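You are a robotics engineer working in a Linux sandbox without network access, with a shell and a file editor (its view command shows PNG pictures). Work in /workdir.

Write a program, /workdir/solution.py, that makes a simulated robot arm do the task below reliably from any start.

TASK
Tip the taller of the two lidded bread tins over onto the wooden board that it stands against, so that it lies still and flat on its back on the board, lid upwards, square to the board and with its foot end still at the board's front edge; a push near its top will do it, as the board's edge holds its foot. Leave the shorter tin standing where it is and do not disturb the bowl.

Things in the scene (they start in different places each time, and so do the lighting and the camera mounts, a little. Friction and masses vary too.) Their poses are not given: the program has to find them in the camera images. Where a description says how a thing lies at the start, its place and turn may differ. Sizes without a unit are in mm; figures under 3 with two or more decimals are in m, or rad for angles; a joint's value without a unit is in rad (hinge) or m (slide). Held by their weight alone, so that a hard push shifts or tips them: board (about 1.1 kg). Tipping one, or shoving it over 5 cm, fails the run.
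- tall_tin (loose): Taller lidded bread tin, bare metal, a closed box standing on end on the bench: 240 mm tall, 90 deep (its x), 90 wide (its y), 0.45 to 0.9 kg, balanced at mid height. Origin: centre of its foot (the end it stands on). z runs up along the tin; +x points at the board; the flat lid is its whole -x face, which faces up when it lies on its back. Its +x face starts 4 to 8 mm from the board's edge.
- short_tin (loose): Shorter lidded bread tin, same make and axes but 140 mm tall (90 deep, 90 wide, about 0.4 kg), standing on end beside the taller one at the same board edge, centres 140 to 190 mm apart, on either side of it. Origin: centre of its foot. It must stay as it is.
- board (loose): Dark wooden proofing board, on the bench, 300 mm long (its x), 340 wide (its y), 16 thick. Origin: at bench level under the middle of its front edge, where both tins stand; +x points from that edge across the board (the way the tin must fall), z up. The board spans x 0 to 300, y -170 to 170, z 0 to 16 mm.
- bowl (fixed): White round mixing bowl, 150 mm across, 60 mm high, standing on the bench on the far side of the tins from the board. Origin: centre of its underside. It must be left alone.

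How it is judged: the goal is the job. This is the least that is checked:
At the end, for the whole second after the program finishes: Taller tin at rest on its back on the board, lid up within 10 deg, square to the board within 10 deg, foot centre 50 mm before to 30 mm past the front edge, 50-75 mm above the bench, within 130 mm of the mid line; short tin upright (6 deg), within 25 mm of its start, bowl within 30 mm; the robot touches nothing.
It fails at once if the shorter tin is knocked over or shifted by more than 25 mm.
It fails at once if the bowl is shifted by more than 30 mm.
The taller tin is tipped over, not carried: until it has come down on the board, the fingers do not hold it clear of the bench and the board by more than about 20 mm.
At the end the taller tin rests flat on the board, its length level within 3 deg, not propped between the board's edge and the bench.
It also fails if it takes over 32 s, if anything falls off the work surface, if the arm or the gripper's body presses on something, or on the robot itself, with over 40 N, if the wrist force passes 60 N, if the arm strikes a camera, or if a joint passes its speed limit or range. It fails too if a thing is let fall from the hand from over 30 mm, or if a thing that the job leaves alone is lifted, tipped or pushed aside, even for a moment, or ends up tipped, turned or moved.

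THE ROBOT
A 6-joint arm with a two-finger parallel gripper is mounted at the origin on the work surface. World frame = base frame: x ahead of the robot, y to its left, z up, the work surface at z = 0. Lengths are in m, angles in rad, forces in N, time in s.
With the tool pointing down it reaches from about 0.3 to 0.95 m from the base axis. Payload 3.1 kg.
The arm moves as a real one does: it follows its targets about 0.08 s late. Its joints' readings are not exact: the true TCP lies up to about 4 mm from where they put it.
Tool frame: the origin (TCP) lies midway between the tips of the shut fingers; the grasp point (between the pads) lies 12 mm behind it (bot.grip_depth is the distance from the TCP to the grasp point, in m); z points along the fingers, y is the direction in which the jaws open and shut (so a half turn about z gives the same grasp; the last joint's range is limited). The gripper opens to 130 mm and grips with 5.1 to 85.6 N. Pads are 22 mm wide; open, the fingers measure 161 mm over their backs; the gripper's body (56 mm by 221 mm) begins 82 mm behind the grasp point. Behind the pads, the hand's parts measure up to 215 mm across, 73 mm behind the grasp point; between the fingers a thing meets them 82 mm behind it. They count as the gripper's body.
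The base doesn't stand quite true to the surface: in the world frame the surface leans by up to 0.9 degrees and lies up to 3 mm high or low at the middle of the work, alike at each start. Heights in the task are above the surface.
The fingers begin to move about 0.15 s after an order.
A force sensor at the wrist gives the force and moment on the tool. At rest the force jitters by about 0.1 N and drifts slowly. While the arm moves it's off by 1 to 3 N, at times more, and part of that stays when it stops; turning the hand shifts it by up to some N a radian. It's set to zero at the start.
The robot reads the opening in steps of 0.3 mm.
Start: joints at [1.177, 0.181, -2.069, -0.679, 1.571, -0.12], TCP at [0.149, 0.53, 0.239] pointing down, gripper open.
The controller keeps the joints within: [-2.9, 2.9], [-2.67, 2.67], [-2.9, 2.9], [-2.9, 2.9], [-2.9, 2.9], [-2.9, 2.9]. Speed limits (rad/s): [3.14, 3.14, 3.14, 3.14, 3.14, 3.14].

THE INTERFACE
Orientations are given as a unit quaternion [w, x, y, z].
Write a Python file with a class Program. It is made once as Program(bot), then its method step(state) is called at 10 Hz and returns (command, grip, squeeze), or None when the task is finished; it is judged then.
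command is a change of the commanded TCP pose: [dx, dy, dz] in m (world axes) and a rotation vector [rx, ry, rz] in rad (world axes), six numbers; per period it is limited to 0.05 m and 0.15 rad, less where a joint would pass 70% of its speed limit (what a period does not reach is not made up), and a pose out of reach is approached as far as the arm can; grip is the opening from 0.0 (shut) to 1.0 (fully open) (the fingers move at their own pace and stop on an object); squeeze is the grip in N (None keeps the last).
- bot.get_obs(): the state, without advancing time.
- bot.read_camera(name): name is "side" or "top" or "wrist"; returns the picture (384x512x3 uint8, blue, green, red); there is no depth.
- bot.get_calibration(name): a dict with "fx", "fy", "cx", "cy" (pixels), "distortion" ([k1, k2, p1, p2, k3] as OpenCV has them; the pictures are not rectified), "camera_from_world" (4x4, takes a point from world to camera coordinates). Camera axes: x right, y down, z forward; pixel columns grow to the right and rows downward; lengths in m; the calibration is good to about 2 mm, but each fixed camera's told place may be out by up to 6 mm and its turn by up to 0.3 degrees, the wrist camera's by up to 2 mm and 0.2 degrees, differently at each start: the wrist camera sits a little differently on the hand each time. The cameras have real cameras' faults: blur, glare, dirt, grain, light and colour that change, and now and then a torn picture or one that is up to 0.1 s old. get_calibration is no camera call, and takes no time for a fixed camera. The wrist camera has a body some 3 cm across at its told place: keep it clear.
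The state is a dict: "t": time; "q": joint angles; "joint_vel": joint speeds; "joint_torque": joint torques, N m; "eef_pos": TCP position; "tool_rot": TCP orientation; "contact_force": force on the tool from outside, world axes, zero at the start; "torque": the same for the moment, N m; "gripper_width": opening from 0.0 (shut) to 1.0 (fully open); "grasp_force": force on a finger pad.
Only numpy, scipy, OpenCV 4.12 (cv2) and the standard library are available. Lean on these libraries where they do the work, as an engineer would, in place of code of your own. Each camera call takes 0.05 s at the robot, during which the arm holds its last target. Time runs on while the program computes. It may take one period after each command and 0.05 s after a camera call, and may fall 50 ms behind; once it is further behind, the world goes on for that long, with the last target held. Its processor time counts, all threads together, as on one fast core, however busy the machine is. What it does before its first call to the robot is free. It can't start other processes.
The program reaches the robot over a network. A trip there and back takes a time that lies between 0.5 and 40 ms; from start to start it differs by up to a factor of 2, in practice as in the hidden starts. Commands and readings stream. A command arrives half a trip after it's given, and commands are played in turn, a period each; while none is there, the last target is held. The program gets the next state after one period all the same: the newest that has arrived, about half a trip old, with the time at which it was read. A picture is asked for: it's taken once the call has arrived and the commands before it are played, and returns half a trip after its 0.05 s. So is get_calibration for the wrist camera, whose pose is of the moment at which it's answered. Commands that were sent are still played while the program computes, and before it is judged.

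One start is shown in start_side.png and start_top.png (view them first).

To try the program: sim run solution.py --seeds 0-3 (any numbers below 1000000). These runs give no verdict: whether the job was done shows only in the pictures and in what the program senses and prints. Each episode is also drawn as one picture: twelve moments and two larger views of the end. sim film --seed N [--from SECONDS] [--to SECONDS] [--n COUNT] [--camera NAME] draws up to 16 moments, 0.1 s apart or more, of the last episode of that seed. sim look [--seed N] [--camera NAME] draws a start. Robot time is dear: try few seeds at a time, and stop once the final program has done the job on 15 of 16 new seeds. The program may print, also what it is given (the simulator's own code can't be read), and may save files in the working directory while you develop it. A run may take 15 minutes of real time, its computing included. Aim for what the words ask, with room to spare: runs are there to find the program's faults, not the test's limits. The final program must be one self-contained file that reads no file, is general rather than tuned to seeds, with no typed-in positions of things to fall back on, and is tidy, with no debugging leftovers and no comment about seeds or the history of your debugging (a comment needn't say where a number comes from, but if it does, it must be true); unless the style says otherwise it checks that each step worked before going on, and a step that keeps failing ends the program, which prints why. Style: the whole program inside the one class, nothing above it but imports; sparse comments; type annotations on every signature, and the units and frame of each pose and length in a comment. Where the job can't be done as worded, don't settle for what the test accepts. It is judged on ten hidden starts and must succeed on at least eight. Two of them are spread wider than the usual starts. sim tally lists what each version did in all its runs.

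View /workdir/start_side.png

View /workdir/start_top.png

```bash
cd /workdir; ls -la; sim --help; sim run --help; sim look --help; sim film --help; nproc; python3 -c "import cv2,scipy,numpy;print(cv2.__version__,scipy.__version__,numpy.__version__)"
```

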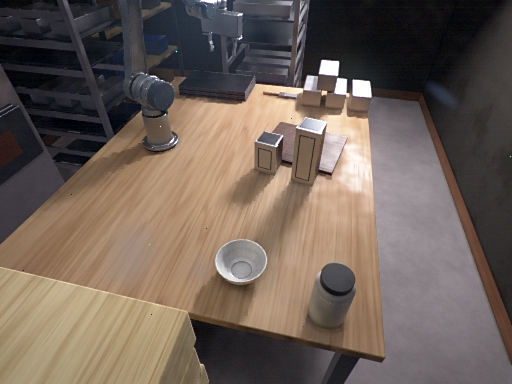

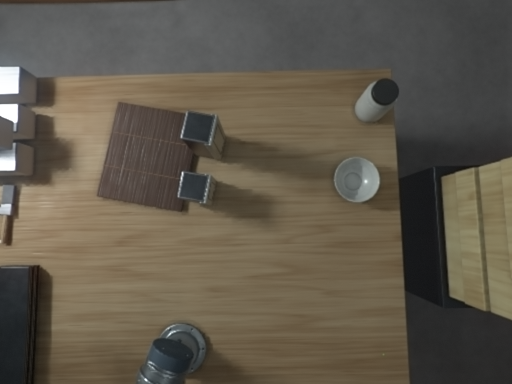

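```text
total 448
drwxr-xr-x  3 agent agent   4096 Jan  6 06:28 .
drwxr-xr-x 23 root  root    4096 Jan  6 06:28 ..
drwxr-xr-x  2 agent agent   4096 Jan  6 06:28 pics
-rw-r--r--  1 agent agent 268763 Jan  1  1970 start_side.png
-rw-r--r--  1 agent agent 174535 Jan  1  1970 start_top.png
usage: sim [-h] {run,look,film,tally} ...

positional arguments:
  {run,look,film,tally}

options:
  -h, --help            show this help message and exit
usage: sim run [-h] [--seeds SEEDS] [--film] program

positional arguments:
  program

options:
  -h, --help     show this help message and exit
  --seeds SEEDS
  --film
usage: sim look [-h] [--seed SEED] [--camera CAMERA]

options:
  -h, --help       show this help message and exit
  --seed SEED
  --camera CAMERA
usage: sim film [-h] [--seed SEED] [--from START] [--to STOP] [--n N]
                [--camera CAMERA]

options:
  -h, --help       show this help message and exit
  --seed SEED
  --from START
  --to STOP
  --n N
  --camera CAMERA
4
4.12.0 1.16.1 2.3.5
```

```bash
cd /workdir; for s in 0 1 2 3; do sim look --seed $s; done; sim look --seed 0 --camera wrist; ls pics; sim tally
```

```text
picture: /workdir/pics/look_1.png
picture: /workdir/pics/look_2.png
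picture: /workdir/pics/look_3.png
picture: /workdir/pics/look_4.png
picture: /workdir/pics/look_5.png
look_1.png
look_2.png
look_3.png
look_4.png
look_5.png
no runs yet
```

View /workdir/pics/look_1.png

View /workdir/pics/look_2.png

View /workdir/pics/look_5.png

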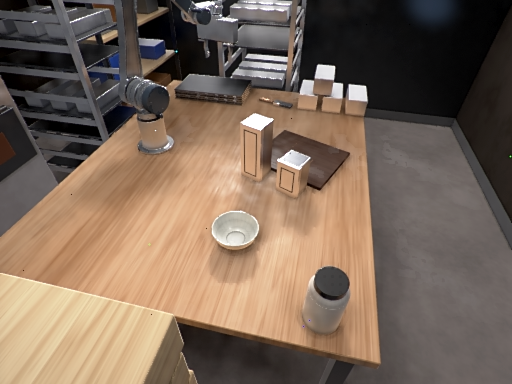

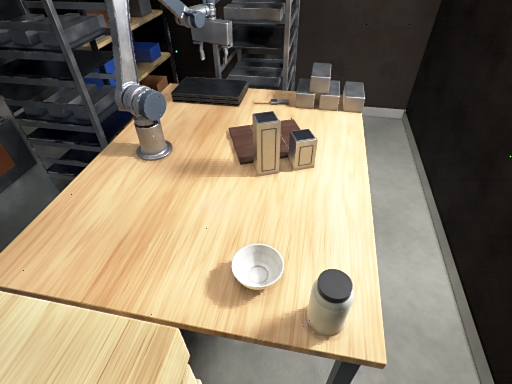

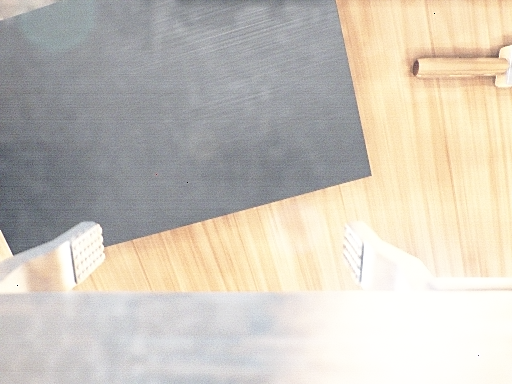

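```bash
cd /workdir; mkdir -p data; cat > cap.py <<'E'
import numpy as np, cv2, pickle, os, time
class Program:
    def __init__(s, bot):
        s.bot=bot
    def step(s, st):
        d={'st':st,'depth':s.bot.grip_depth}
        for n in ('side','top','wrist'):
            d[n]=[s.bot.read_camera(n) for _ in range(3)]
            d[n+'_cal']=s.bot.get_calibration(n)
        k=len([f for f in os.listdir('/workdir/data') if f.startswith('cap')])
        pickle.dump(d,open(f'/workdir/data/cap_{k}_{int(time.time()*1e3)%10**8}.pkl','wb'))
        print(k)
        return None
E
time sim run cap.py --seeds 0-11; ls data pics
```

```text
seed 0: ran (2.08 s)
  peaks (forces smoothed over 0.04 s; joint_speed as a share of its limit): {'wrist_N': 0.02, 'joint_speed': 0.0}
  printed:
    1
seed 1: ran (2.15 s)
  peaks (forces smoothed over 0.04 s; joint_speed as a share of its limit): {'wrist_N': 0.02, 'joint_speed': 0.0}
  printed:
    2
seed 2: ran (2.04 s)
  peaks (forces smoothed over 0.04 s; joint_speed as a share of its limit): {'wrist_N': 0.02, 'joint_speed': 0.0}
  printed:
    3
seed 3: ran (2.15 s)
  peaks (forces smoothed over 0.04 s; joint_speed as a share of its limit): {'wrist_N': 0.02, 'joint_speed': 0.0}
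  printed:
    0
seed 4: ran (2.08 s)
  peaks (forces smoothed over 0.04 s; joint_speed as a share of its limit): {'wrist_N': 0.02, 'joint_speed': 0.0}
  printed:
    4
seed 5: ran (2.15 s)
  peaks (forces smoothed over 0.04 s; joint_speed as a share of its limit): {'wrist_N': 0.02, 'joint_speed': 0.0}
  printed:
    5
seed 6: ran (2.06 s)
  peaks (forces smoothed over 0.04 s; joint_speed as a share of its limit): {'wrist_N': 0.02, 'joint_speed': 0.0}
  printed:
    7
seed 7: ran (2.12 s)
  peaks (forces smoothed over 0.04 s; joint_speed as a share of its limit): {'wrist_N': 0.02, 'joint_speed': 0.0}
  printed:
    6
seed 8: ran (2.07 s)
  peaks (forces smoothed over 0.04 s; joint_speed as a share of its limit): {'wrist_N': 0.02, 'joint_speed': 0.0}
  printed:
    8
seed 9: ran (2.15 s)
  peaks (forces smoothed over 0.04 s; joint_speed as a share of its limit): {'wrist_N': 0.02, 'joint_speed': 0.0}
  printed:
    9
seed 10: ran (2.07 s)
  peaks (forces smoothed over 0.04 s; joint_speed as a share of its limit): {'wrist_N': 0.02, 'joint_speed': 0.0}
  printed:
    11
seed 11: ran (2.13 s)
  peaks (forces smoothed over 0.04 s; joint_speed as a share of its limit): {'wrist_N': 0.02, 'joint_speed': 0.0}
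  printed:
    10
12 run
data:
cap_0_16950786.pkl
cap_10_16960273.pkl
cap_11_16960502.pkl
cap_1_16950895.pkl
cap_2_16951006.pkl
cap_3_16951023.pkl
cap_4_16955394.pkl
cap_5_16955557.pkl
cap_6_16955730.pkl
cap_7_16955747.pkl
cap_8_16959910.pkl
cap_9_16960030.pkl

pics:
look_1.png
look_2.png
look_3.png
look_4.png
look_5.png

real	0m13.872s
user	0m0.028s
sys	0m0.000s
```

```bash
cd /workdir; cat > v.py <<'E'
import pickle,glob,cv2,numpy as np
np.set_printoptions(precision=4,suppress=True,linewidth=150)
D=[pickle.load(open(glob.glob(f'data/cap_{k}_*')[0],'rb')) for k in [1,2,3,0,4,5,7,6,8,9,11,10]]
pickle.dump(D,open('data/all.pkl','wb'))
print(D[0]['st'],D[0]['depth'])
for n in ('side','top','wrist'):
    for d in D[:3]: print(n,{k:np.array(v) for k,v in d[n+'_cal'].items()})
for n in ('side','top'):
    cv2.imwrite(f'pics/m_{n}.png',np.vstack([np.hstack([d[n][0] for d in D[i:i+3]]) for i in range(0,12,3)]))
E
python3 v.py
```

View /workdir/pics/m_top.png

View /workdir/pics/m_side.png

```text
{'t': 0.0, 'q': array([ 1.1754,  0.1808, -2.0735, -0.6769,  1.5686, -0.1201]), 'joint_vel': array([ 0.0005, -0.0004, -0.001 , -0.0008, -0.0007,  0.    ]), 'joint_torque': array([  0.1291, -26.3667,  14.5965,  -4.4161,   0.0763,   0.016 ]), 'eef_pos': array([0.149 , 0.5268, 0.2361]), 'tool_rot': array([ 0.0026,  0.7974,  0.6034, -0.0023]), 'contact_force': array([0., 0., 0.]), 'torque': array([-0.0001, -0.0012,  0.0007]), 'grasp_force': 0.0, 'gripper_width': 0.9996932044792145} 0.0115
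side {'fx': array(312.088), 'fy': array(311.704), 'cx': array(254.596), 'cy': array(193.084), 'distortion': array([-0.0535,  0.0622,  0.    ,  0.0009, -0.0204]), 'camera_from_world': array([[ 0.9746,  0.2234,  0.0133, -0.4564],
       [ 0.1565, -0.6382, -0.7538, -0.2217],
       [-0.1599,  0.7368, -0.657 ,  1.4353],
       [ 0.    ,  0.    ,  0.    ,  1.    ]])}
side {'fx': array(312.088), 'fy': array(311.704), 'cx': array(254.596), 'cy': array(193.084), 'distortion': array([-0.0535,  0.0622,  0.    ,  0.0009, -0.0204]), 'camera_from_world': array([[ 0.9797,  0.2001, -0.0154, -0.4652],
       [ 0.1221, -0.6551, -0.7456, -0.202 ],
       [-0.1593,  0.7286, -0.6662,  1.4323],
       [ 0.    ,  0.    ,  0.    ,  1.    ]])}
side {'fx': array(312.088), 'fy': array(311.704), 'cx': array(254.596), 'cy': array(193.084), 'distortion': array([-0.0535,  0.0622,  0.    ,  0.0009, -0.0204]), 'camera_from_world': array([[ 0.9762,  0.216 ,  0.0178, -0.4693],
       [ 0.1612, -0.6686, -0.7259, -0.2411],
       [-0.1449,  0.7115, -0.6876,  1.4324],
       [ 0.    ,  0.    ,  0.    ,  1.    ]])}
top {'fx': array(351.616), 'fy': array(351.616), 'cx': array(255.5), 'cy': array(191.5), 'distortion': array([-0.05,  0.06,  0.  ,  0.  ,  0.  ]), 'camera_from_world': array([[-0.0073, -1.    , -0.0026, -0.2582],
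       [-0.9945,  0.0076, -0.1046,  0.5295],
       [ 0.1047,  0.0018, -0.9945,  1.1215],
       [ 0.    ,  0.    ,  0.    ,  1.    ]])}
top {'fx': array(351.616), 'fy': array(351.616), 'cx': array(255.5), 'cy': array(191.5), 'distortion': array([-0.05,  0.06,  0.  ,  0.  ,  0.  ]), 'camera_from_world': array([[-0.0201, -0.9998, -0.0076, -0.2368],
       [-0.9933,  0.0208, -0.114 ,  0.5281],
       [ 0.1141,  0.0053, -0.9935,  1.1401],
       [ 0.    ,  0.    ,  0.    ,  1.    ]])}
top {'fx': array(351.616), 'fy': array(351.616), 'cx': array(255.5), 'cy': array(191.5), 'distortion': array([-0.05,  0.06,  0.  ,  0.  ,  0.  ]), 'camera_from_world': array([[ 0.0144, -0.9997,  0.0217, -0.2685],
       [-0.9939, -0.0167, -0.1093,  0.5255],
       [ 0.1096, -0.02  , -0.9938,  1.1403],
       [ 0.    ,  0.    ,  0.    ,  1.    ]])}
wrist {'fx': array(348.52), 'fy': array(348.08), 'cx': array(257.428), 'cy': array(192.78), 'distortion': array([-0.0536,  0.0594, -0.0008, -0.    , -0.0202]), 'camera_from_world': array([[ 0.9623, -0.2721,  0.0016, -0.0203],
       [-0.2649, -0.9351,  0.2354,  0.5007],
       [-0.0625, -0.227 , -0.9719,  0.5458],
       [ 0.    ,  0.    ,  0.    ,  1.    ]])}
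wrist {'fx': array(348.52), 'fy': array(348.08), 'cx': array(257.428), 'cy': array(192.78), 'distortion': array([-0.0536,  0.0594, -0.0008, -0.    , -0.0202]), 'camera_from_world': array([[ 0.9623, -0.2721,  0.0016, -0.0203],
       [-0.2649, -0.9351,  0.2354,  0.5007],
       [-0.0625, -0.227 , -0.9719,  0.5458],
       [ 0.    ,  0.    ,  0.    ,  1.    ]])}
wrist {'fx': array(348.52), 'fy': array(348.08), 'cx': array(257.428), 'cy': array(192.78), 'distortion': array([-0.0536,  0.0594, -0.0008, -0.    , -0.0202]), 'camera_from_world': array([[ 0.9623, -0.2721,  0.0016, -0.0203],
       [-0.2649, -0.9351,  0.2354,  0.5007],
       [-0.0625, -0.227 , -0.9719,  0.5458],
       [ 0.    ,  0.    ,  0.    ,  1.    ]])}
```

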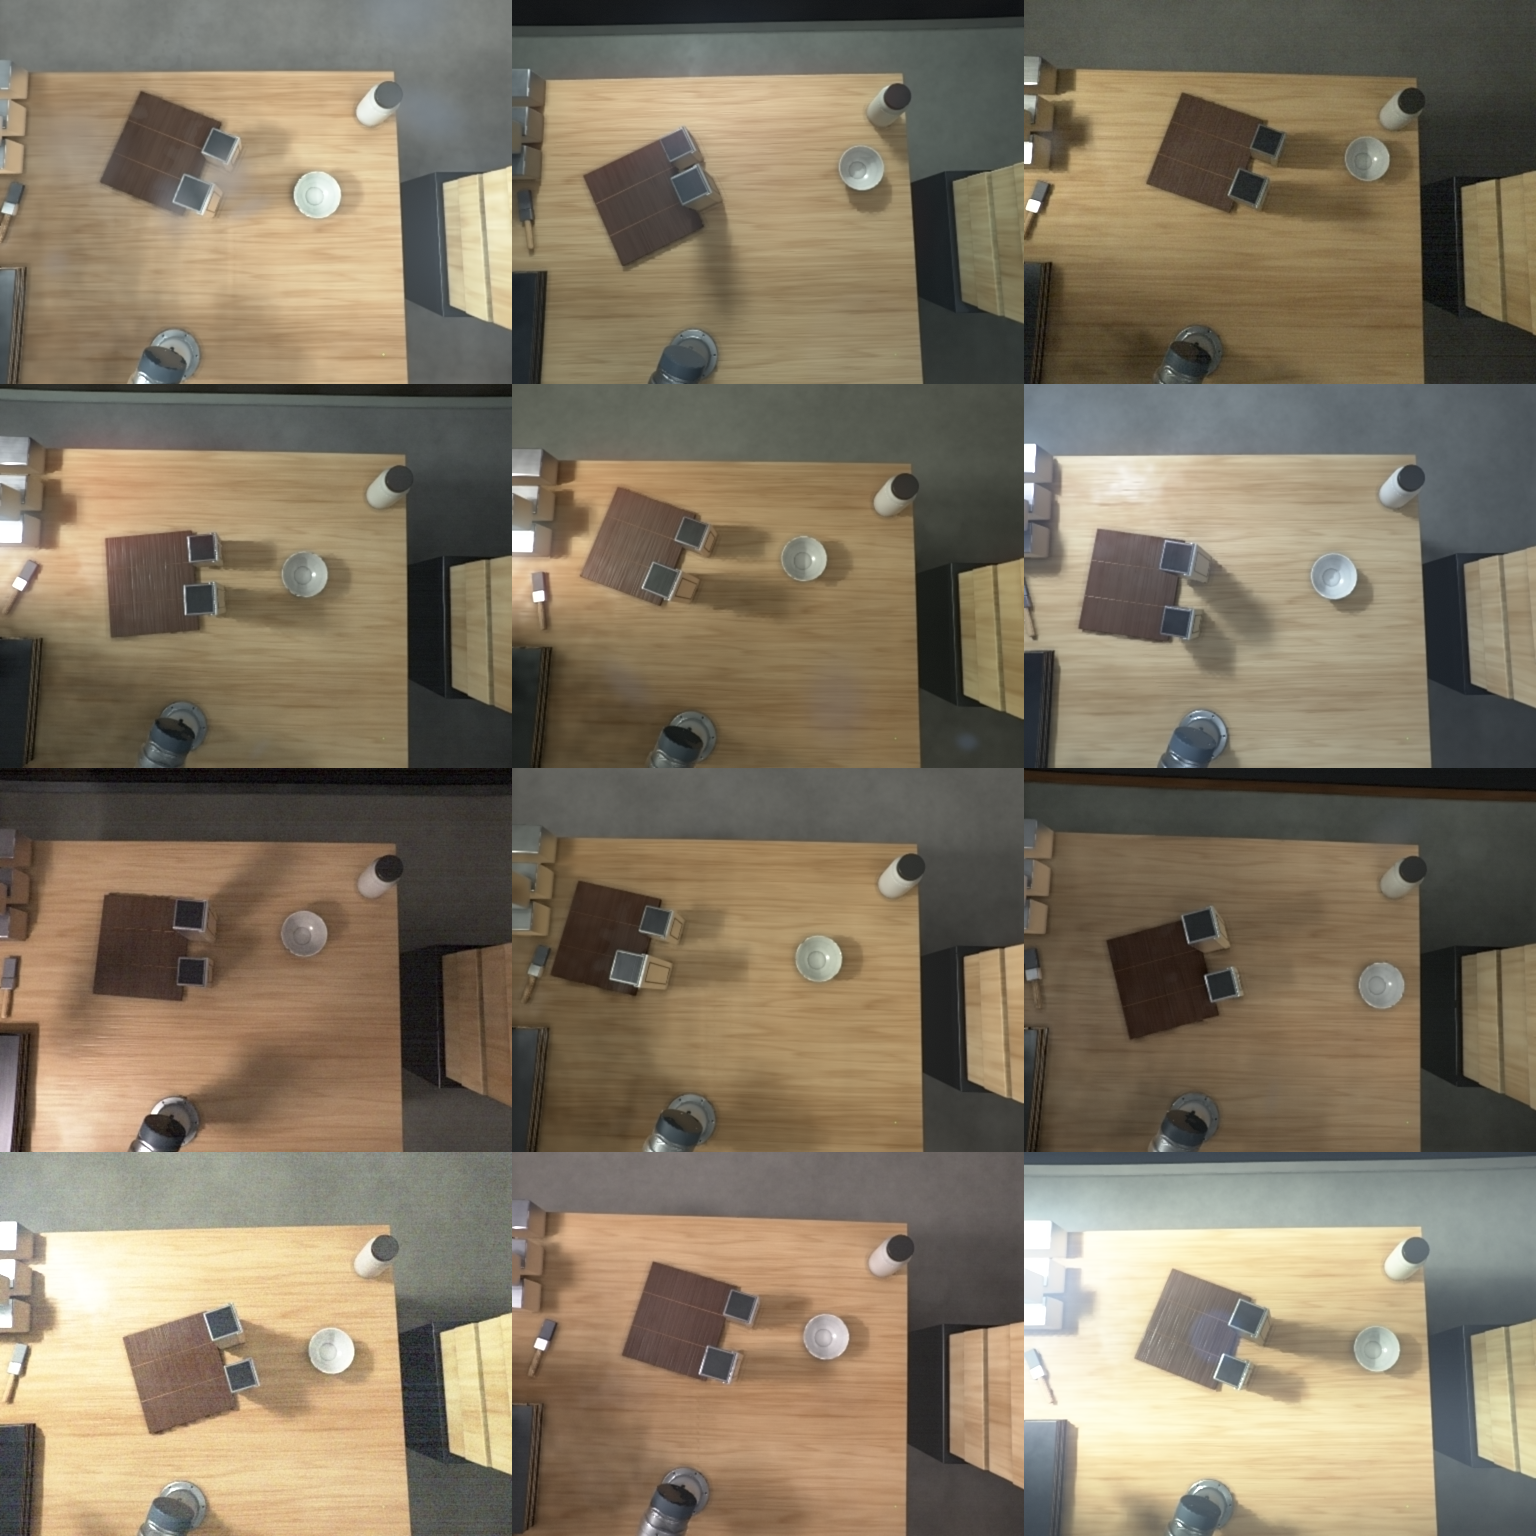

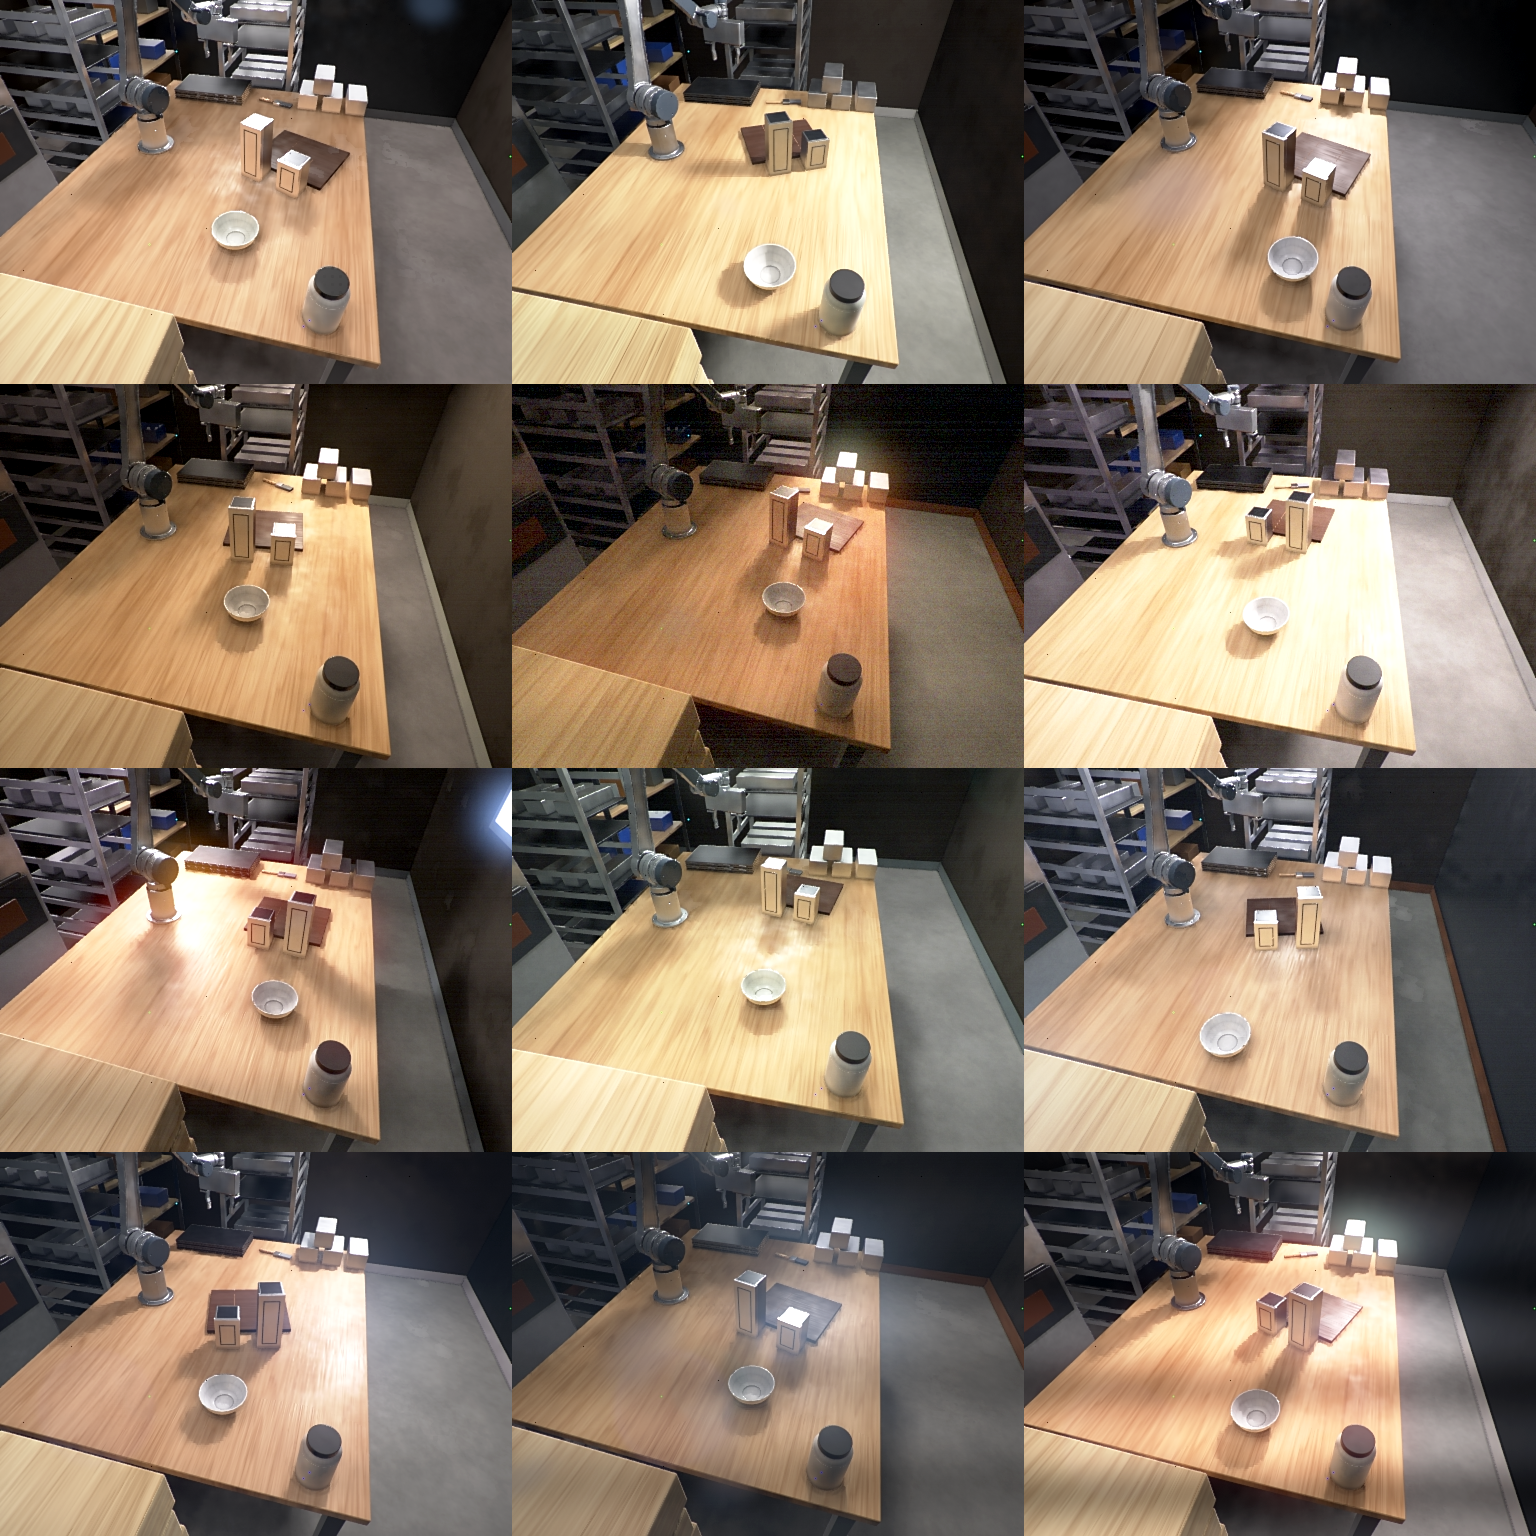

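```bash
cd /workdir; cat > v2.py <<'E'
import pickle,cv2,numpy as np
D=pickle.load(open('data/all.pkl','rb'))
for n,(x,y,w,h) in (('top',(30,70,230,220)),('side',(190,70,180,170))):
    f=lambda d: cv2.resize(np.median(d[n],0).astype(np.uint8)[y:y+h,x:x+w],(640,600),interpolation=cv2.INTER_CUBIC)
    cv2.imwrite(f'pics/m_{n}.png',np.vstack([np.hstack([f(D[j]) for j in js]) for js in ((0,1,4),(7,8,11))]))
E
python3 v2.py
```

View /workdir/pics/m_top.png

View /workdir/pics/m_side.png

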